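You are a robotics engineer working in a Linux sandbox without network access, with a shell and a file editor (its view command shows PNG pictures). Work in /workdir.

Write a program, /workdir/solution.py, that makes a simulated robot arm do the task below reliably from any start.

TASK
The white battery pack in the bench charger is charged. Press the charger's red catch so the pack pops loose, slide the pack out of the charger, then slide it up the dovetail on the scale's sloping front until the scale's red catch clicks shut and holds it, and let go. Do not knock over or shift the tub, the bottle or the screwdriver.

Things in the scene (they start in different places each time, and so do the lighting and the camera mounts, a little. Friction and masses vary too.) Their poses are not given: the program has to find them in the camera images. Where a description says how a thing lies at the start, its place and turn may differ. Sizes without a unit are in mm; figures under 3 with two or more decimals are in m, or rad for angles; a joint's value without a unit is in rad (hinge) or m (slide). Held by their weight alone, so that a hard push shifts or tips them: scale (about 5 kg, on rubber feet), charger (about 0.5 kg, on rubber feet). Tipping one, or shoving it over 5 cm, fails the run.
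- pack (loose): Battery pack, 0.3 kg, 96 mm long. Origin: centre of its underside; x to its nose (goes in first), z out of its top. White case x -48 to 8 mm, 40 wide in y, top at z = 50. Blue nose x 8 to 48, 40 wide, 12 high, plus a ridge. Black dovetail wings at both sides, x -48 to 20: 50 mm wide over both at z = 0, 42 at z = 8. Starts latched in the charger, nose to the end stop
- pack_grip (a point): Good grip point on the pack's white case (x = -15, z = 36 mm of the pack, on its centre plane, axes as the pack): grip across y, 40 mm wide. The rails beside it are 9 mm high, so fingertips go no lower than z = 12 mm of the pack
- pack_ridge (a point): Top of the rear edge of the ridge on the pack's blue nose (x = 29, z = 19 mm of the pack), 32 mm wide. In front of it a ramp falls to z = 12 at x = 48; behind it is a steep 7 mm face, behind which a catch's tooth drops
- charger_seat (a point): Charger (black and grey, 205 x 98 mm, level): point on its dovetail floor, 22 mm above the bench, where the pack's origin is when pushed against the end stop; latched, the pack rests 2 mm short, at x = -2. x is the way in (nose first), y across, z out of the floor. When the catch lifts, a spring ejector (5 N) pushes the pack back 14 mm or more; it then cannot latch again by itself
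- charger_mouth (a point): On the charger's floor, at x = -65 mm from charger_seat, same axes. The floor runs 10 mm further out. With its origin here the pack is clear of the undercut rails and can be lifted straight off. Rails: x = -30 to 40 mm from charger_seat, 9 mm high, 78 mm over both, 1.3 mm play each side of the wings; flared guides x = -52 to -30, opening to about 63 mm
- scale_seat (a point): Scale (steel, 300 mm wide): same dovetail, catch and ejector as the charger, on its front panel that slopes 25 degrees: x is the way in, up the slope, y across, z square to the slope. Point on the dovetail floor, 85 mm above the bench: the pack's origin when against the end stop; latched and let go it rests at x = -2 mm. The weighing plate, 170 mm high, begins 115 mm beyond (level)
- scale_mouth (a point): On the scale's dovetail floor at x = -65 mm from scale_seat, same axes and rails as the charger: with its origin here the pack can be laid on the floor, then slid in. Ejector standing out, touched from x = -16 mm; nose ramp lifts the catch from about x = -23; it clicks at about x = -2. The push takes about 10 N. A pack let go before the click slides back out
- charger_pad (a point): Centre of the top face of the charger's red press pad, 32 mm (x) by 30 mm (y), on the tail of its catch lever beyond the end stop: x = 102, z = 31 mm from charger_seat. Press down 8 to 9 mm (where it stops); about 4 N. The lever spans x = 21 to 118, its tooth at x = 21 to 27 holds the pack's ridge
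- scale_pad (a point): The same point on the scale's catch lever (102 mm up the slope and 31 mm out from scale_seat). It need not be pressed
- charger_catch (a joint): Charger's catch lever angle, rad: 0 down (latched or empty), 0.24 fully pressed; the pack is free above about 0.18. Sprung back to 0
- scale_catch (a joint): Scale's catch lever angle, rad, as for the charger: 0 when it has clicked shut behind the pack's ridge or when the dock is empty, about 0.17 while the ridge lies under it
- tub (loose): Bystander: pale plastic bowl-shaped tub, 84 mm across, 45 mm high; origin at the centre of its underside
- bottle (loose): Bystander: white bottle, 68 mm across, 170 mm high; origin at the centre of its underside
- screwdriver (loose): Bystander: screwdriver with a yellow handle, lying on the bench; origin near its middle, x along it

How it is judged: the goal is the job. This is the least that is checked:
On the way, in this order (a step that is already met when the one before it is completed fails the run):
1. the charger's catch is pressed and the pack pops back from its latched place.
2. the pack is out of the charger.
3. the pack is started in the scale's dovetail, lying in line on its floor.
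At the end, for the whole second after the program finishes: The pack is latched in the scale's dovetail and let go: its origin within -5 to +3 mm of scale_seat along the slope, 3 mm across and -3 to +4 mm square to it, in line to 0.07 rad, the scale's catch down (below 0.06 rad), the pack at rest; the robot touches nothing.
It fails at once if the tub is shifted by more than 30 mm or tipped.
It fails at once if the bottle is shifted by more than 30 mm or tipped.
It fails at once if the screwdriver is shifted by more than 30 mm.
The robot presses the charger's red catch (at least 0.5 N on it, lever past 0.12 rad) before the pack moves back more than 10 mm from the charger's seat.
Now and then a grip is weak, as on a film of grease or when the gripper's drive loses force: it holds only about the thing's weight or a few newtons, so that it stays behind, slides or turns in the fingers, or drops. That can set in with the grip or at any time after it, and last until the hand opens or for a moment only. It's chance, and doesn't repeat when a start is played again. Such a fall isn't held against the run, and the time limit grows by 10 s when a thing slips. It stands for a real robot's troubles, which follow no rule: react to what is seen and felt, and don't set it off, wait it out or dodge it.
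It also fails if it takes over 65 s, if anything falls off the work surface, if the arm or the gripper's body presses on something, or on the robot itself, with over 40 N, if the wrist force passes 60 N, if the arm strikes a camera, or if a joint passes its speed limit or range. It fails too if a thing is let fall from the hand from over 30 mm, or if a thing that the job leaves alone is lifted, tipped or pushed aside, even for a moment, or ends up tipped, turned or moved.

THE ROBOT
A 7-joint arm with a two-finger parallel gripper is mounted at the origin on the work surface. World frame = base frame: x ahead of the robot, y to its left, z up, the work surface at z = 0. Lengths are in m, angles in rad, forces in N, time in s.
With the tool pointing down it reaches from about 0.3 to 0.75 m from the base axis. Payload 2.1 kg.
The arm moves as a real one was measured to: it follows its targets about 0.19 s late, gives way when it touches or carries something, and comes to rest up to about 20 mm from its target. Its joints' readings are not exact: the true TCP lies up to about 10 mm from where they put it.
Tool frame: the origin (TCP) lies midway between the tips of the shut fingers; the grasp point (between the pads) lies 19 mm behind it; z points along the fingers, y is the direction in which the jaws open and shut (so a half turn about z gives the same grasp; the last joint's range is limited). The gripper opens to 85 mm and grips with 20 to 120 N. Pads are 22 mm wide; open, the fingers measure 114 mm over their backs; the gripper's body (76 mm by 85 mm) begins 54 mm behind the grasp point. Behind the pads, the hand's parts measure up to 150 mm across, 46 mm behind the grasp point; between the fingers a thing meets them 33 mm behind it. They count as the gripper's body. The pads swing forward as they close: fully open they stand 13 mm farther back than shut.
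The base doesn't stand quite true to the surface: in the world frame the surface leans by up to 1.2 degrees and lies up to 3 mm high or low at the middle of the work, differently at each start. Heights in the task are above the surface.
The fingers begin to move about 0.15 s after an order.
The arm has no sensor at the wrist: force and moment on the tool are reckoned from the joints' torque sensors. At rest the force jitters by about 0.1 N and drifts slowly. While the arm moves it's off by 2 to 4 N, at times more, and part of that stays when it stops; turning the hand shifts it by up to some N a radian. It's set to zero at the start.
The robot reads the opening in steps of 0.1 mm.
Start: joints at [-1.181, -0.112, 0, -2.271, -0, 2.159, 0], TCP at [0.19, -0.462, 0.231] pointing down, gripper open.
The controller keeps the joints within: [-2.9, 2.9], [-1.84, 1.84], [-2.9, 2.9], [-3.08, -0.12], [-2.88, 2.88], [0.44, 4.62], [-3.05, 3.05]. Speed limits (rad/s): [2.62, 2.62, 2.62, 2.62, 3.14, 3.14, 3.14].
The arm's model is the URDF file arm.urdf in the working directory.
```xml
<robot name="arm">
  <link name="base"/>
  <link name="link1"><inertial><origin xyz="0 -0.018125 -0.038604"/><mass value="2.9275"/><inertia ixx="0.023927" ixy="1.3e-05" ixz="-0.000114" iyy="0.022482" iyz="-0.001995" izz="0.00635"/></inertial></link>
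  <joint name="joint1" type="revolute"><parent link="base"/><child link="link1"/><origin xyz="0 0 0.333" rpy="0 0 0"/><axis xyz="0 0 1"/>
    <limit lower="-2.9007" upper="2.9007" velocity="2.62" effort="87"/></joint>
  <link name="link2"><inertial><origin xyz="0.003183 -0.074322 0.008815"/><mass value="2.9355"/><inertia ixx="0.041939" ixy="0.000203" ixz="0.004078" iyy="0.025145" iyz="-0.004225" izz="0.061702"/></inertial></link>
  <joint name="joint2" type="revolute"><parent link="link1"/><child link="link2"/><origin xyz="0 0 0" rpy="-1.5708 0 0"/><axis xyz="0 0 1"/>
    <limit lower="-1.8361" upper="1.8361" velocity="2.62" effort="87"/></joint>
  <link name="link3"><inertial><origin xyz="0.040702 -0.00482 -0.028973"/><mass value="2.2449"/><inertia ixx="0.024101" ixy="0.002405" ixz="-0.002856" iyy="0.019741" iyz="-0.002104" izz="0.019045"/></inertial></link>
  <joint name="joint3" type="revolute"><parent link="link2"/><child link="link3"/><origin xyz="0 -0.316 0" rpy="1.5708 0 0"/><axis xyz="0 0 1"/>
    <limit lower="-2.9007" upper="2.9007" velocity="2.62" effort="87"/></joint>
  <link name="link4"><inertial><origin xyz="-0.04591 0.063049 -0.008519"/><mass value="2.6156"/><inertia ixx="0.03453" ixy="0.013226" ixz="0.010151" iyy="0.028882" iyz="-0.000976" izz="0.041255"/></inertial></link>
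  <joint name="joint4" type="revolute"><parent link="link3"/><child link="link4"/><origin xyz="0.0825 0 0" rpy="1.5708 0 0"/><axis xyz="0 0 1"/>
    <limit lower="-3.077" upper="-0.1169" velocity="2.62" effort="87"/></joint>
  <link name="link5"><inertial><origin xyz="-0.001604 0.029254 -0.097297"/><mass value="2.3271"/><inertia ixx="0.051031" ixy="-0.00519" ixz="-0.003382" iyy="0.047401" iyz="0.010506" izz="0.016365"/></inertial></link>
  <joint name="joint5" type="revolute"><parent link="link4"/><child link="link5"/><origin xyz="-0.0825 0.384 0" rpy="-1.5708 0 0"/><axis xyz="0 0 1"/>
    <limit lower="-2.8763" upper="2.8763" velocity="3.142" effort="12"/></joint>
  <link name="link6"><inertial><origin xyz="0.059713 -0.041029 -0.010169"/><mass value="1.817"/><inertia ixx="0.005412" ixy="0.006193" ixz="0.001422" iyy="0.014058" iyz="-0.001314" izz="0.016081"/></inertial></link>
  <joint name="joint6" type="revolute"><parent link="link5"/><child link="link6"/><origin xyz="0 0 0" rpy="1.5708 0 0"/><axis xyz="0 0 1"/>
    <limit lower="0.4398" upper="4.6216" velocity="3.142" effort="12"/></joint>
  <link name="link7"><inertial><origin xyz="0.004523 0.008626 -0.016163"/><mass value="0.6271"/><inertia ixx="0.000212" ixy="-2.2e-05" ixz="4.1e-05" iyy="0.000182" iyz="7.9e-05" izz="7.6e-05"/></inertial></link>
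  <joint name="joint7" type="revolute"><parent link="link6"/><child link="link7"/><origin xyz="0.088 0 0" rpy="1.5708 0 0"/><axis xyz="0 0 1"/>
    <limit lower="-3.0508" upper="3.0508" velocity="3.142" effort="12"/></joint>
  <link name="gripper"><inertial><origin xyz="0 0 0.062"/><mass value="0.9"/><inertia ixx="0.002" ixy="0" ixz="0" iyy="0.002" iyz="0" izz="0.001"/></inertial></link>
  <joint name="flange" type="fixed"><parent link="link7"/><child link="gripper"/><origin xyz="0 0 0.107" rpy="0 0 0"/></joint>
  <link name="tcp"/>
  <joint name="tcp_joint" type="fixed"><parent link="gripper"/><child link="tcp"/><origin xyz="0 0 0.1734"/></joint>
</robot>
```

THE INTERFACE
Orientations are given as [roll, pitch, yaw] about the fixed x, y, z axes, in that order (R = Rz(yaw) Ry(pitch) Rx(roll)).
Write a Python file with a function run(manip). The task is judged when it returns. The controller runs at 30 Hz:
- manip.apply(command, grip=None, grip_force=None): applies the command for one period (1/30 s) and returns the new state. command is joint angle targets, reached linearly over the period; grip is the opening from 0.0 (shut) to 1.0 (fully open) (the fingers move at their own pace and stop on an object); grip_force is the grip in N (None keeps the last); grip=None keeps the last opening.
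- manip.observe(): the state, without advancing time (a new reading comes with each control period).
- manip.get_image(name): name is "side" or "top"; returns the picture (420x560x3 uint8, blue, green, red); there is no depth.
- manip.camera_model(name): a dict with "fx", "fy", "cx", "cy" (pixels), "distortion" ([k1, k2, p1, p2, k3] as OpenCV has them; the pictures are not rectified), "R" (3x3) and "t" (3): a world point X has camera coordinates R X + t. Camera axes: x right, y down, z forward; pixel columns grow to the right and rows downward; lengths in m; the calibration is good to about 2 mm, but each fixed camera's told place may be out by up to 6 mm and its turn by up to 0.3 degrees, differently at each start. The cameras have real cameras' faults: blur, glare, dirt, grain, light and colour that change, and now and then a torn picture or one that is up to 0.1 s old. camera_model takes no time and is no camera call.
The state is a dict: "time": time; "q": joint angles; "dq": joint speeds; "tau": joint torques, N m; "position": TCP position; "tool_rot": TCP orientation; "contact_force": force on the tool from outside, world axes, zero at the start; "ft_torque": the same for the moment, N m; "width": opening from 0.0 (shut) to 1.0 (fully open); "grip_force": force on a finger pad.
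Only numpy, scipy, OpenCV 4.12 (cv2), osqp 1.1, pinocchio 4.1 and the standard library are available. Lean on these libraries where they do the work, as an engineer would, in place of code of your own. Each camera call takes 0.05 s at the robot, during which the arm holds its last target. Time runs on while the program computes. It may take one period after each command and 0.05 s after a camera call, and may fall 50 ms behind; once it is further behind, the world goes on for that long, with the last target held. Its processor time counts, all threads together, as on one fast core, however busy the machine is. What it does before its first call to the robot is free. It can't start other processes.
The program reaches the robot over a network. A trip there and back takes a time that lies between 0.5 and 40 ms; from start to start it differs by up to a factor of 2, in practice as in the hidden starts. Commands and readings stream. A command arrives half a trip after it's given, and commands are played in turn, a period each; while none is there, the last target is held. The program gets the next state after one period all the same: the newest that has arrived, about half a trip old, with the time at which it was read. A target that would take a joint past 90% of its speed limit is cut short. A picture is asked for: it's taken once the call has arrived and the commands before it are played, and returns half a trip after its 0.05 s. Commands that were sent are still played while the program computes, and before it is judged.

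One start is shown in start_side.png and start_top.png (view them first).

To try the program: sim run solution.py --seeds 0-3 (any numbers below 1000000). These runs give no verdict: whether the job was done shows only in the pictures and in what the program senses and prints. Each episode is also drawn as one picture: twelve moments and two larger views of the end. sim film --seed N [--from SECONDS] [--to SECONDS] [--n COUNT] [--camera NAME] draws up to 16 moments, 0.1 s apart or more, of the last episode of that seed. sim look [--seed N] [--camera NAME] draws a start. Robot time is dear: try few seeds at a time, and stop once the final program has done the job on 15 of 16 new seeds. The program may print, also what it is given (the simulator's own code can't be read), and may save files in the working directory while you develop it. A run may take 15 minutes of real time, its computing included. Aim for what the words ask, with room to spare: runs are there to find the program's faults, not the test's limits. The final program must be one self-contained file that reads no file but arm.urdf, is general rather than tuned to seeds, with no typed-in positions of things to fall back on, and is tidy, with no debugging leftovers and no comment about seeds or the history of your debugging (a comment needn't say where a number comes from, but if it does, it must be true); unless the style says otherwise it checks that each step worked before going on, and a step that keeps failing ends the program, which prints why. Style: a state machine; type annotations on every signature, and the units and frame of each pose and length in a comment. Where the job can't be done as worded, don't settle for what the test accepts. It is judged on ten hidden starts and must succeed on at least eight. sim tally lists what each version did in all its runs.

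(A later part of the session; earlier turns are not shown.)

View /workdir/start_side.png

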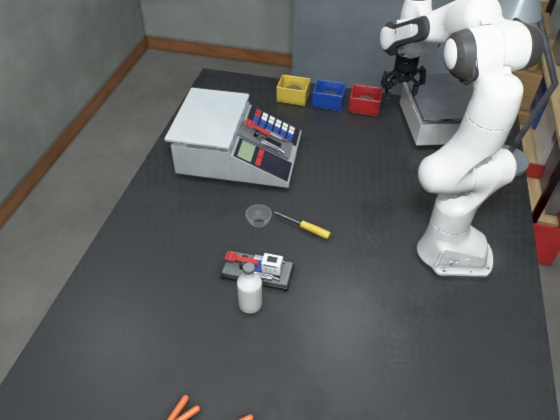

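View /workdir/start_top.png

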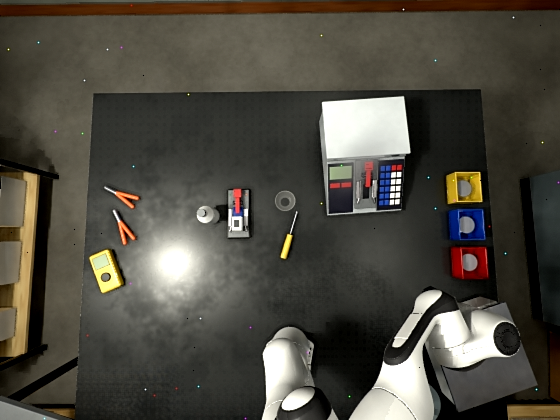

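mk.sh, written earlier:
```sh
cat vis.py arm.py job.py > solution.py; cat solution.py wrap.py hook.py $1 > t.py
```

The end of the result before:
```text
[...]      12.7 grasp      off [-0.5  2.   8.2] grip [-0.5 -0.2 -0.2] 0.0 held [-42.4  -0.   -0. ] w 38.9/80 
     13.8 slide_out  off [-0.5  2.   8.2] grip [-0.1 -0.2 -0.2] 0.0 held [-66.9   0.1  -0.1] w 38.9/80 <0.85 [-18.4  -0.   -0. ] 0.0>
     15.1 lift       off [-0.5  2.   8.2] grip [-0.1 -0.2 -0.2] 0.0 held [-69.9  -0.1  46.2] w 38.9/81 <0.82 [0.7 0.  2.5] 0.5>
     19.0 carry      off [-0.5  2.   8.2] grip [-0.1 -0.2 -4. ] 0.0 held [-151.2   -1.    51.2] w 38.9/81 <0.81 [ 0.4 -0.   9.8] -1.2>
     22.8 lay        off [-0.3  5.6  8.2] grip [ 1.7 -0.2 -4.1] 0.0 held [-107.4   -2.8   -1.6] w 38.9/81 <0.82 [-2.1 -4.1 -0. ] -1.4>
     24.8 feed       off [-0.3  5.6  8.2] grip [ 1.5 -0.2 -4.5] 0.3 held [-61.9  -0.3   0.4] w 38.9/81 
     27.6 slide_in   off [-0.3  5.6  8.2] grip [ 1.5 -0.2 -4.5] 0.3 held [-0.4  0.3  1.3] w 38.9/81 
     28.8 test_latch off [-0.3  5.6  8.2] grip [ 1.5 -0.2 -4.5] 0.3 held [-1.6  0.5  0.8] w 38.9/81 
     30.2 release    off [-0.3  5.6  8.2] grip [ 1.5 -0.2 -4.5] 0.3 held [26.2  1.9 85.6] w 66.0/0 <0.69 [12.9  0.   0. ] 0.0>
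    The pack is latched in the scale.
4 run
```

```bash
cd /workdir; ls; wc -l vis.py arm.py job.py wrap.py hook.py; cat job.py
```

```bash
cd /workdir; cat vis.py
```

```bash
cd /workdir; cat arm.py; cat wrap.py hook.py mk.sh; sim tally
```

```text
a1.py
a10.py
a11.py
a12.py
a13.py
a2.py
a3.py
a4.py
a5.py
a6.py
a7.py
a8.py
a9.py
arm.py
arm.urdf
armP.pkl
armP2.pkl
armPs.pkl
b2.py
bench.pkl
bench.py
blobs.pkl
cap.py
data
dev.py
draft.py
fit.pkl
hook.py
ident.pkl
ident.py
ims.py
job.py
lg.py
logs
mk.sh
ov.py
pics
pl.py
plot.py
refit.py
rough.pkl
side_all.png
simarm.py
solution.py
start_side.png
start_top.png
t.py
top_all.png
vis.py
vis0.py
vis1.py
wrap.py
z1.png
z2.png
z3.png
z4.png
  484 vis.py
  199 arm.py
  587 job.py
   22 wrap.py
   22 hook.py
 1314 total


# ---------------------------------------------------------------- the job

DOWN = Pose(pin.rpy.rpyToMatrix(np.pi, 0.0, 0.0), np.zeros(3))  # turns a z-up frame into a tool pointing down
GRASP_POINT = np.array([0.0, 0.0, -0.019])  # m, tool frame
PACK_GRIP = np.array([-0.016, 0.0, 0.036])  # m, pack frame
CASE_WIDTH = 0.040      # m
SQUARE_WIDTH = 0.0393   # m: squeezed pads read less than this only when they lie flat on the case
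CLOSING_SPEED = 0.03    # m/s
CANT = 0.3  # rad: the hand leans towards the pack's nose, which keeps the wrist from stretching out on the slope
GRIP = pose_of(PACK_GRIP, 0.0, -CANT) * DOWN * pose_of(-GRASP_POINT)  # the tool in the pack frame, m

PAD_PRESSED = np.array([0.104, 0.0, 0.0245])  # m, seat frame: the fingertips on the catch at its stop
MOUTH_X = -0.065      # m, seat frame: the pack's origin when it can be lifted off
FLOOR_END_X = -0.075  # m, seat frame: the outer edge of the dovetail's floor
NOSE_UP = 0.045       # rad: the pack is fed in tilted by this, so that it rides on that edge
LANDING_X = -0.106    # m, seat frame: the pack's origin with its nose on the floor, short of the guides
PORCH = np.array([-0.150, 0.0, 0.048])  # m, scale's seat frame: the pack's origin, in the air in front of the scale
CARRY_HEIGHT = 0.07   # m, the pack's underside above the bench: clears the charger, the tub and the screwdriver
SAFE_HEIGHT = 0.24    # m, world frame: the TCP clears the bottle and the scale, also with the pack in hand
BOTTLE_RADIUS = 0.034  # m
HAND_HALF_WIDTH = 0.075  # m, over the knuckles
PUSH = 14.5           # N: enough for the catch and the ejector, too little to shove the scale
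TURNED = 0.15         # rad: a turn in the fingers that the camera's error does not explain
SURE = 0.55           # likeness from which a sighting of the pack is believed
MAX_VISITS = 5        # of one state


class State(Enum):
    SURVEY = auto()
    PRESS = auto()
    GRASP = auto()
    SLIDE_OUT = auto()
    LIFT = auto()
    CARRY = auto()
    LAY = auto()
    FEED = auto()
    SLIDE_IN = auto()
    TEST_LATCH = auto()
    RELEASE = auto()
    WITHDRAW = auto()
    SET_DOWN = auto()
    FIND_PACK = auto()
    DONE = auto()


class Job:
    """The state machine: each state is a method that acts, checks the outcome and returns the next state.

    Poses of things are in the world frame as the cameras see it (m); `offset` leads from there to the arm's readings.
    """

    layout: Layout
    first_top: View  # the overhead view of the untouched scene
    pack: Pose       # where the pack was last seen lying
    rest: Pose       # a spot on the bench to put the pack down on, should the grip fail

    def __init__(self, manip: Any) -> None:
        self.arm = Arm(manip)
        self.cameras = Cameras(manip)
        self.offset = np.zeros(3)      # m, world axes: the TCP as read, less the TCP as seen
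        self.grip = GRIP               # the tool in the frame of the held pack, m
        self.dock: Pose | None = None  # seat of the dock that the pack lies in
        self.visits: Counter[State] = Counter()
        self.jams = 0                  # with the present grip
        self.aside = 0.0               # m, scale's seat frame: shift away from where the pack last jammed
        self.drag = 0.0                # N, the force read against the pack while it slides freely
        self.trouble = "none"

    def run(self) -> None:
        """Go from state to state until the pack is latched in the scale or a step keeps failing."""
        state = State.SURVEY
        while state is not State.DONE:
            self.visits[state] += 1
            if self.visits[state] > MAX_VISITS:
                raise Fault(f"{state.name} keeps failing; last trouble: {self.trouble}")
            state = getattr(self, state.name.lower())()

    def setback(self, trouble: str, then: State) -> State:
        """Report what went wrong, and pass on the state that deals with it."""
        self.trouble = trouble
        print(f"{self.arm.state['time']:.1f} s: {trouble}; next {then.name}")
        return then

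    # ------------------------------------------------------------ the hand and the pack in it

    def as_read(self, tool: Pose) -> Pose:
        """The arm's goal that brings the tool to `tool` (world frame as seen, m)."""
        return Pose(tool.rotation, tool.translation + self.offset)

    def holding_at(self, pack: Pose) -> Pose:
        """The arm's goal that brings the held pack to `pack` (world frame as seen, m)."""
        return self.as_read(pack * self.grip)

    @property
    def tool(self) -> Pose:
        """The tool, world frame as seen, m."""
        pose = self.arm.pose
        return Pose(pose.rotation, pose.translation - self.offset)

    @property
    def held(self) -> Pose:
        """Where the held pack should be, world frame as seen, m."""
        return self.tool * self.grip.inverse()

    def held_in(self, seat: Pose) -> Array:
        """Origin of the held pack in the frame `seat`, m."""
        return seat.actInv(self.held.translation)

    @property
    def grip_firm(self) -> bool:
        """Whether the fingers span the pack's case and squeeze as ordered."""
        return abs(self.arm.width - CASE_WIDTH) < 0.003 and self.arm.pad_force > 0.5 * GRIP_FORCE

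    @property
    def push(self) -> float:
        """The force (N) to push the pack in with: a little more after a jam."""
        return PUSH + 2.0 * min(self.jams, 1)

    @property
    def stalled(self) -> bool:
        """Whether the pack stands still in the scale's dovetail under nearly the full push."""
        way_in = self.layout.scale.rotation[:, 0]
        return -self.arm.force @ way_in > self.push - 2.5 and abs(self.arm.velocity @ way_in) < 0.003

    def sight_pack(self, guess: Pose, *freedoms: dict[str, int]) -> Pose | None:
        """The pack in the side view near `guess` (world frame, m), searched ever wider; None if not made out."""
        view = self.cameras.look("side")
        screens = [*self.layout.screens, (HAND, self.tool)]
        best, to_beat = None, SURE
        for freedom in freedoms:
            pose, likeness = align([view], (PACK, guess), guess.rotation, freedom, self.layout.scenery, screens, 3)
            if likeness > to_beat:
                best, to_beat = pose, likeness + 0.04
            if likeness > 0.8:
                break
        return best

    def sight_in_dock(self, seat: Pose, x: float, steps: int) -> float | None:
        """How far in the pack lies (m, seat frame), searched `steps` either side of `x`; None if not made out."""
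        seen = self.sight_pack(seat * pose_of((x, 0.0, 0.0)), {"x": steps})
        return None if seen is None else float(seat.actInv(seen.translation)[0])

    def believe(self, pack: Pose) -> None:
        """Take the held pack to be at `pack` (world frame, m)."""
        self.grip = pack.inverse() * self.tool

    def believe_depth(self, seat: Pose, x: float) -> None:
        """Take the held pack's origin to be `x` (m) along the frame `seat`."""
        self.believe(self.held * pose_of((x - self.held_in(seat)[0], 0.0, 0.0)))

    def check_held(self) -> State | None:
        """Feel and look whether the pack hangs as it was gripped; if not, the state that deals with it."""
        if self.arm.width < 0.005:
            return self.setback("the pack is gone from the fingers", State.FIND_PACK)
        held = self.held
        seen = self.sight_pack(held, {"x": 3, "z": 4, "pitch": 2}, {"x": 7, "z": 8, "pitch": 9}) or held
        grip = seen.inverse() * self.tool
        along, _, up = grip.act(GRASP_POINT) - PACK_GRIP
        if abs(along) > 0.016 or up > 0.018 or abs(rise_of(grip * GRIP.inverse())) > TURNED or not self.grip_firm:
            self.believe(seen)
            return self.setback("the grip has given way", State.SET_DOWN)
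        shift = held.actInv(seen.translation)
        self.believe(held * pose_of(shift - np.clip(shift, -0.006, 0.006)))  # less may be the camera's error
        return None

    def touch_down(self, axes: Array, force: float, travel: float) -> bool:
        """Sink along -z of `axes` (world frame) until at rest under `force` (N); False after `travel` (m) without."""
        arm, up = self.arm, axes[:, 2]
        start = arm.pose.translation

        def resting() -> bool:
            return arm.force @ up > 0.75 * force and abs(arm.velocity @ up) < 0.004

        arm.comply(axes, (None, None, -force), lambda: resting() or (start - arm.pose.translation) @ up > travel,
                   2.5 + travel / 0.018, speed=0.018)
        return resting()

    def centre_on_pack(self, across: Array) -> None:
        """Close until a pad meets the case, then shift the hand along `across` (world axes) to have it midway."""
        arm = self.arm
        arm.tare()
        met_at = None  # m, the opening at the first touch
        while arm.opening > 0.03 and arm.width > CASE_WIDTH + 0.002:
            arm.opening -= CLOSING_SPEED * DT
            arm.step(arm.goal)
            if met_at is None and arm.pad_force < 0.05:
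                arm.tare()
                continue
            met_at = met_at or arm.width
            if abs(arm.force @ across) > 0.9:
                break
        if met_at is not None and met_at > CASE_WIDTH + 0.004:
            shift = np.sign(arm.force @ across) * (met_at - CASE_WIDTH) / 2
            arm.opening = arm.width
            arm.move(displaced(arm.goal, np.r_[shift * across, np.zeros(3)]))
            arm.settle(0.0015, 0.4)

    def squeeze(self, axes: Array) -> None:
        """Close gently on the case, giving way along y of `axes` (world frame); a grip already made is eased first."""
        arm = self.arm
        if arm.opening == 0.0:
            arm.opening = CASE_WIDTH + 0.006
            arm.comply(axes, (None, None, None), lambda: arm.width > CASE_WIDTH + 0.004, 0.6)
        else:
            arm.tare()

        def close_further() -> bool:
            arm.opening = max(0.0, arm.opening - CLOSING_SPEED * DT)
            return arm.pad_force > 15.0 or arm.width < 0.03

        arm.comply(axes, (None, 0.0, None), close_further, 3.0)
        arm.opening = 0.0
        arm.comply(axes, (None, 0.0, None), lambda: False, 0.3)

    def let_go(self, rise: float) -> None:
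        """Open the fingers and back the hand off along them by `rise` (m)."""
        self.arm.opening = 0.066
        self.arm.comply(np.eye(3), (None, None, None), lambda: self.arm.width > 0.06, 1.0)
        self.arm.move(self.arm.goal * pose_of((0.0, 0.0, -rise)), speed=0.2)
        self.arm.hold(0.15)

    def travel(self, *goals: Pose) -> None:
        """Take the empty hand through `goals` (world frame as read, m), over the top if the first is far off."""
        here = self.arm.goal
        if level_distance(here, goals[0]) > 0.06:
            rise = [at_height(here, SAFE_HEIGHT)] if here.translation[2] < SAFE_HEIGHT - 0.03 else []
            goals = (*rise, at_height(goals[0], SAFE_HEIGHT), *goals)
        self.arm.move(*goals, speed=0.33)

    # ------------------------------------------------------------ keeping clear of things

    def bottle_dodge(self, pack: Pose) -> float:
        """Sideways shift (m, pack frame) of the open hand over `pack` that shares out the room beside the bottle."""
        if self.layout.bottle is None:
            return 0.0
        x, y, _ = pack.actInv(self.layout.bottle.translation)
        beside = max(0.0, abs(x) - 0.03)  # m from the knuckles' reach along the pack to the bottle's axis
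        if beside > BOTTLE_RADIUS:
            return 0.0
        room = abs(y) - np.sqrt(BOTTLE_RADIUS ** 2 - beside ** 2) - HAND_HALF_WIDTH
        if room < -0.01:
            raise Fault("the pack lies too close to the bottle for the hand")
        return float(-np.sign(y) * np.clip((0.03 - room) / 2, 0.0, 0.009))

    def free_spot(self, seat: Pose) -> Pose:
        """The barest of a few spots on the bench before the dock at `seat`, as a pack pose (world frame, m)."""
        front = pose_of((*seat.translation[:2], 0.0), yaw_of(seat))
        spots = [self.layout.bench * front * pose_of((-0.16, y, 0.0)) for y in (0.0, -0.04, 0.04)]
        footprint = np.stack(np.broadcast_arrays(np.arange(-0.06, 0.05, 0.004)[:, None],
                                                 np.arange(-0.07, 0.07, 0.004), 0.01), -1)  # m, pack and fingers
        clutter = [np.abs(detail(self.first_top.sample(placed(spot, footprint)))).max() for spot in spots]
        return spots[int(np.argmin(clutter * np.array([1.0, 1.5, 1.5])))]

    def route(self, start: Pose, end: Pose) -> list[Pose]:
        """Pack poses (world frame, m) that lead to `end`: low, on the robot's side of things, if that way is clear."""
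        if level_distance(start, end) < 0.07:
            return [end]
        layout, heading = self.layout, yaw_of(end)
        (x0, y0, z0), (x1, y1, _) = start.translation, end.translation
        if layout.bottle_sure and not on_scale(layout.scale, start):
            bottle = layout.bottle.translation[:2]
            lane = min(x0, x1, placed(layout.scale, corners(SCALE))[:, 0].min() - 0.05)
            if min(y0, y1) - 0.05 < bottle[1] < max(y0, y1) + 0.05:
                lane = min(lane, bottle[0] - 0.13)
            path = np.r_[np.linspace((x0, y0), (lane, y0)), np.linspace((lane, y0), (lane, y1)),
                         np.linspace((lane, y1), (x1, y1))]
            gaps = np.linalg.norm(path - bottle, axis=1)
            if lane > 0.27 and gaps.min() > min(0.125, gaps[0] - 0.005):
                return [Pose(start.rotation, np.array([lane, y0, z0])),
                        layout.bench * pose_of((lane, y1, CARRY_HEIGHT), heading), end]
        height = SAFE_HEIGHT - 0.02
        return [at_height(start, height), at_height(end, height), end]

    # ------------------------------------------------------------ the states on the way

    def survey(self) -> State:
        """Find the docks and the bottle, and correct the camera mounts."""
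        frames = 3 if self.visits[State.SURVEY] == 1 else 7
        top, side = self.cameras.look("top", frames), self.cameras.look("side", frames)
        layout = survey(top, side)
        if layout is None:
            return self.setback("the scale or the charger is not made out", State.SURVEY)
        self.layout, self.first_top = layout, top
        self.cameras.mounts = {"top": top.from_world, "side": side.from_world}
        return State.PRESS

    def press(self) -> State:
< truncated lines 352-357 >
....025))))
        arm.settle(0.002)
        arm.tare()
        if self.touch_down(seat.rotation, 12.0, 0.04):
            self.offset[2] += (self.tool.translation - pressed.translation)[2]
        arm.move(self.as_read(pressed * pose_of((0.0, 0.0, -0.075))), speed=0.2)
        arm.hold(0.1)
        x = self.sight_in_dock(seat, -0.03, 12)
        if x is None:
            return self.setback("the pack is not made out in the charger", State.FIND_PACK)
        if x > -0.01:
            return self.setback("the pack did not pop loose", State.PRESS)
        self.pack, self.dock = seat * pose_of((x, 0.0, 0.0)), seat
        arm.move(self.as_read(self.pack * pose_of((0.0, self.bottle_dodge(self.pack), 0.075)) * GRIP), speed=0.2)
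        return State.GRASP

    def grasp(self) -> State:
        """Straddle the pack's case and close on it, giving way sideways so that the pack stays put."""
        arm, pack = self.arm, self.pack
        axes, across, up = pack.rotation, pack.rotation[:, 1], pack.rotation[:, 2]
        self.grip, self.jams = GRIP, 0
        aim = pack * pose_of((0.0, self.bottle_dodge(pack), 0.0))
        arm.opening = FULL_OPENING
        self.travel(self.holding_at(aim * pose_of((0.0, 0.0, 0.034))))
        arm.settle(0.002)
        arm.tare()

        def blocked() -> bool:
            return arm.force @ up > 6.0 or arm.pad_force > 2.0

        arm.comply(axes, (None, None, None), lambda: blocked() or self.held_in(pack)[2] < 0.006, 2.5, (0, 0, -0.035))
        if blocked():
            arm.comply(axes, (None, None, -9.0), lambda: False, 0.4)
            finger = np.sign(arm.moment @ axes[:, 0])  # the side of the one that has landed on the pack
            arm.move(displaced(arm.goal, np.r_[0.02 * up, np.zeros(3)]))
            self.offset += 0.014 * finger * across
            return self.setback("a finger came down on the pack", State.GRASP)
        arm.move(self.holding_at(aim), overlap=0.0)
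        arm.settle(0.002)
        self.centre_on_pack(across)
        self.offset += across * self.held_in(pack)[1]
        for _ in range(3):
            self.squeeze(axes)
            if arm.width < SQUARE_WIDTH:
                break
        if not self.grip_firm:
            missed = abs(arm.width - CASE_WIDTH) > 0.003
            self.let_go(0.05)
            return self.setback("no firm grip on the case", State.FIND_PACK if missed else State.GRASP)
        self.believe(Pose(self.held.rotation, pack.translation))
        if self.dock is self.layout.scale:
            self.drag = 2.0
            self.rest = self.free_spot(self.dock)
            return State.SLIDE_IN
        if self.dock is self.layout.charger:
            self.rest = self.free_spot(self.dock)
            return State.SLIDE_OUT
        return State.LIFT

    def slide_out(self) -> State:
        """Draw the pack to the charger's mouth, bearing lightly on the floor, and see that it came along."""
        arm, seat = self.arm, self.layout.charger
        arm.comply(seat.rotation, (None, 0.0, -2.5),
                   lambda: self.held_in(seat)[0] < MOUTH_X + 0.003 or arm.force @ seat.rotation[:, 0] > 10.0,
                   3.0, (-0.035, 0.0, 0.0))
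        arm.hold(0.25)
        x = self.held_in(seat)[0]
        x = self.sight_in_dock(seat, x + 0.018, 9) or x
        self.pack = seat * pose_of((x, 0.0, 0.0))
        if x > MOUTH_X + 0.009:
            self.let_go(0.04)
            return self.setback("the pack stayed behind in the rails", State.GRASP)
        self.believe_depth(seat, x)
        return State.LIFT

    def lift(self) -> State:
        """Raise the pack straight off whatever it lies on, and check the grip."""
        held = self.held
        clearance = self.layout.bench.actInv(held.translation)[2]
        self.dock = None
        self.arm.move(displaced(self.arm.goal, np.r_[0.0, 0.0, max(0.04, CARRY_HEIGHT - clearance), np.zeros(3)]),
                      speed=0.1)
        self.arm.hold(0.2)
        return self.check_held() or State.CARRY

    def carry(self) -> State:
        """Bring the pack in front of the scale, tilted to its slope, and check the grip."""
        seat = self.layout.scale
        self.arm.move(*map(self.holding_at, self.route(self.held, seat * pose_of(PORCH))), speed=0.2)
        self.arm.settle(0.002)
        self.rest = self.free_spot(seat)
        return self.check_held() or State.LAY

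    def lay(self) -> State:
        """Touch the nose down on the edge of the scale's floor, see how far off line it is, and put it in line."""
        arm, seat = self.arm, self.layout.scale
        nose = np.array([FLOOR_END_X - LANDING_X, 0.0, 0.0])  # m, pack frame: where it meets the edge
        arm.move(self.holding_at(seat * pose_of((FLOOR_END_X, 0.0, 0.022), 0.0, NOSE_UP) * pose_of(-nose)), speed=0.15)
        arm.settle(0.002)
        arm.tare()
        if not self.touch_down(seat.rotation, 4.5, 0.04) or not self.grip_firm:
            return self.regrip("the nose did not come to rest on the floor")
        self.believe(self.held * pose_of((0.0, 0.0, -seat.actInv(self.held.act(nose))[2])))
        held = self.held
        seen = self.sight_pack(held, {"x": 3, "y": 5, "pitch": 3}) or held
        if abs(rise_of(held.inverse() * seen)) > TURNED:
            return self.regrip("the pack has turned in the fingers")
        eye, point = seat.actInv(self.cameras.mounts["side"].inverse().translation), seat.actInv(seen.act(nose))
        on_floor = point + (eye - point) * point[2] / (point[2] - eye[2])
        along, across, _ = on_floor - seat.actInv(held.act(nose))
        self.offset -= seat.rotation[:, 1] * across
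        self.believe(self.held * pose_of((along, 0.0, 0.0)))
        seconds = 0.4
        arm.comply(seat.rotation, (None, None, -3.0), lambda: False, seconds,
                   (0.0, (self.aside - on_floor[1]) / seconds, 0.0))
        return State.FEED

    def feed(self) -> State:
        """Slide the pack up to the rails over the floor's edge; the hand's path tells its tilt, which is taken out."""
        arm, seat = self.arm, self.layout.scale
        edge = seat.act(np.array([FLOOR_END_X, 0.0, 0.0]))
        track = []  # the edge's x and z in the pack frame (m), and the force against the pack (N)

        def at_rails() -> bool:
            x, _, z = self.held.actInv(edge)
            if arm.force @ seat.rotation[:, 2] > 1.0 and self.held_in(seat)[0] > LANDING_X + 0.008:
                track.append((x, z, -arm.force @ seat.rotation[:, 0]))
            return self.held_in(seat)[0] > MOUTH_X or z > 0.008 or self.stalled or not self.grip_firm

        arm.comply(seat.rotation, (self.push, None, -3.5), at_rails, 4.0)
        if self.stalled:
            return self.jammed()
        if self.held_in(seat)[0] < MOUTH_X:
            return self.regrip("the pack gave way in the fingers")
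        self.drag = 0.0
        if len(track) > 12:
            xs, zs, forces = np.transpose(track)
            tilt, height, _, _ = theilslopes(zs, xs, method="joint")
            self.believe(self.held * pose_of((0.0, 0.0, height), 0.0, tilt))
            self.drag = float(np.median(forces))
            if abs(tilt) > TURNED:
                return self.regrip("the pack has turned in the fingers")
        x, y, _ = self.held_in(seat)
        arm.move(self.holding_at(seat * pose_of((x + 0.004, y, 0.0008))), overlap=0.35)
        return State.SLIDE_IN

    def slide_in(self) -> State:
        """Push the pack up the dovetail, giving way to the rails, until it stands against the end stop."""
        arm, seat = self.arm, self.layout.scale

        def slipping() -> bool:
            x = self.held_in(seat)[0]  # the ejector alone resists with 5 N from x = -0.016
            return not self.grip_firm or x > 0.01 or (x > -0.005 and -arm.force @ seat.rotation[:, 0] < self.drag + 3.0)

        def sinking() -> bool:
            return self.held_in(seat)[2] < -0.004  # the scale is being shoved along the bench

        arm.comply(seat.rotation, (self.push, 0.0, -3.0), lambda: self.stalled or slipping() or sinking(), 5.0,
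                   swivel=True)
        if not slipping():
            return State.TEST_LATCH if self.held_in(seat)[0] > -0.025 else self.jammed()
        arm.comply(seat.rotation, (4.0, 0.0, -2.0), lambda: False, 0.4)
        x = self.sight_in_dock(seat, self.held_in(seat)[0] - 0.015, 8)
        if x is not None:
            self.believe_depth(seat, x)
            if x > -0.006:
                return State.TEST_LATCH
        return self.regrip("the pack slipped on the way in")

    def test_latch(self) -> State:
        """Pull back lightly: a latched pack stays, any other follows the hand."""
        arm, seat = self.arm, self.layout.scale
        start = self.held_in(seat)[0]
        arm.comply(seat.rotation, (-7.0, 0.0, 0.0),
                   lambda: arm.force @ seat.rotation[:, 0] > 3.0 or start - self.held_in(seat)[0] > 0.009,
                   2.5, speed=0.04, swivel=True)
        arm.comply(seat.rotation, (0.0, 0.0, 0.0), lambda: False, 0.3)
        if start - self.held_in(seat)[0] < 0.005:
            return State.RELEASE
        x = self.sight_in_dock(seat, -0.015, 7)
        if x is not None:
            self.believe_depth(seat, x)
            if x > -0.005:
                return State.RELEASE
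        self.jams += 1
        return self.setback("the catch did not click", State.SLIDE_IN if self.jams < 2 else State.WITHDRAW)

    def release(self) -> State:
        """Let go, back off, and see that the pack stays at the seat."""
        self.let_go(0.09)
        x = self.sight_in_dock(self.layout.scale, -0.015, 8)
        if x is None or x < -0.007:
            return self.setback("the pack is not seen at the scale's seat", State.FIND_PACK)
        return State.DONE

    # ------------------------------------------------------------ the states that recover

    def jammed(self) -> State:
        """Back out of a jam, to come in again a little away from the side that struck."""
        self.jams += 1
        twist = self.arm.moment @ self.layout.scale.rotation[:, 2]  # N m
        self.aside -= 0.004 * np.sign(twist) * (abs(twist) > 0.15)
        return self.setback("the pack jammed", State.WITHDRAW)

    def regrip(self, trouble: str) -> State:
        """Back out of the scale's dovetail for a new grip."""
        self.jams = 2
        return self.setback(trouble, State.WITHDRAW)

    def withdraw(self) -> State:
        """Draw the pack out of the scale's dovetail; try again, or take a new grip if this one will not do."""
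        arm, seat = self.arm, self.layout.scale

        def held_fast() -> bool:
            return arm.force @ seat.rotation[:, 0] > 10.0

        def clear() -> bool:
            return self.held_in(seat)[0] < MOUTH_X - 0.005 or arm.width < 0.005

        arm.comply(seat.rotation, (None, 0.0, -1.5), lambda: clear() or held_fast(), 3.5, (-0.04, 0.0, 0.0),
                   swivel=True)
        if not clear():
            arm.comply(seat.rotation, (0.0, 0.0, 0.0), lambda: False, 0.8)
            return self.setback("the pack is fast in the dovetail", State.RELEASE)
        arm.hold(0.1)
        raised = displaced(arm.goal, np.r_[0.025 * seat.rotation[:, 2], np.zeros(3)])
        arm.move(raised, Pose(raised.rotation, self.holding_at(seat * pose_of(PORCH)).translation), speed=0.12)
        arm.settle(0.002)
        return self.check_held() or (State.SET_DOWN if self.jams > 1 else State.LAY)

    def set_down(self) -> State:
        """Put a badly held pack on the bench and let go, for a new grip."""
        arm, rest = self.arm, self.rest
        height = max(0.05, self.layout.bench.actInv(self.held.translation)[2])
        tilt = max(0.0, -rise_of(self.grip * GRIP.inverse()) - 0.25)  # rad, kept so that the hand leans no further
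        arm.move(*(self.holding_at(rest * pose_of((0.0, 0.0, z + 0.048 * tilt), 0.0, tilt)) for z in (height, 0.026)),
                 speed=0.15)
        arm.settle(0.002)
        arm.tare()
        if arm.width < 0.005 or not self.touch_down(rest.rotation, 6.0, 0.05):
            return self.setback("the pack was lost on the way down", State.FIND_PACK)
        across = self.held_in(rest)[1]
        self.let_go(0.085)
        seen = self.sight_pack(rest, {"x": 7, "y": 4})
        if seen is None:
            return self.setback("the pack is not seen where it was put", State.FIND_PACK)
        self.pack, self.dock = rest * pose_of((rest.actInv(seen.translation)[0], across, 0.0)), None
        return State.GRASP

    def find_pack(self) -> State:
        """Swing the arm out of the cameras' way and look for the pack: in either dock, or lying loose."""
        arm, layout = self.arm, self.layout
        lost_at = arm.last_grip or layout.charger
        bearing = np.arctan2(lost_at.translation[1], lost_at.translation[0]) - 0.75  # rad, away from the side camera
        arm.opening = FULL_OPENING
        aside = pose_of((0.42 * np.cos(bearing), 0.42 * np.sin(bearing), SAFE_HEIGHT + 0.04), bearing / 2) * DOWN
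        arm.move(at_height(arm.goal, max(SAFE_HEIGHT, arm.goal.translation[2])), aside, speed=0.3)
        arm.hold(0.15)
        views = [self.cameras.look("top"), self.cameras.look("side")]
        layout.charger, layout.scale = (relocate(views, dock, layout.screens) for dock in layout.scenery)
        fits = [(*align(views, (PACK, seat * pose_of((-0.03, 0.0, 0.0))), seat.rotation, {"x": 11},
                        layout.scenery, layout.screens), seat) for seat in (layout.charger, layout.scale)]
        pack, likeness, self.dock = max(fits, key=lambda fit: fit[1])
        if likeness < 0.8:
            loose, other = find_loose_pack(views, self.first_top, layout, lost_at)
            if other > likeness + 0.05:
                pack, likeness, self.dock = loose, other, None
        if likeness < SURE + 0.1:
            return self.setback("no upright pack is made out", State.FIND_PACK)
        self.pack = pack
        if self.dock is not None:
            if self.dock.actInv(pack.translation)[0] < -0.008:
                return State.GRASP
            return State.DONE if self.dock is layout.scale else State.PRESS
        if abs(pack.rotation[2, 1]) > 0.35 or abs(rise_of(pack)) > 0.7 or abs(yaw_of(pack)) > 2.1:
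            raise Fault("the pack lies in a way that the hand cannot grip it for the dovetail")
        flat = layout.bench * pose_of((*pack.translation[:2], 0.0), yaw_of(pack))
        if np.all(np.abs(difference(pack, flat)) < [0.008] * 3 + [0.12] * 3):
            self.pack = self.rest = flat
        else:
            self.rest = self.free_spot(min(layout.charger, layout.scale, key=lambda s: level_distance(s, pack)))
        return State.GRASP


def run(manip: Any) -> None:
    """Do the job; if it cannot be done, stop and print why."""
    cv2.setNumThreads(1)
    try:
        Job(manip).run()
    except Fault as fault:
        print(f"Stopped: {fault}")
    else:
        print("The pack is latched in the scale.")
```

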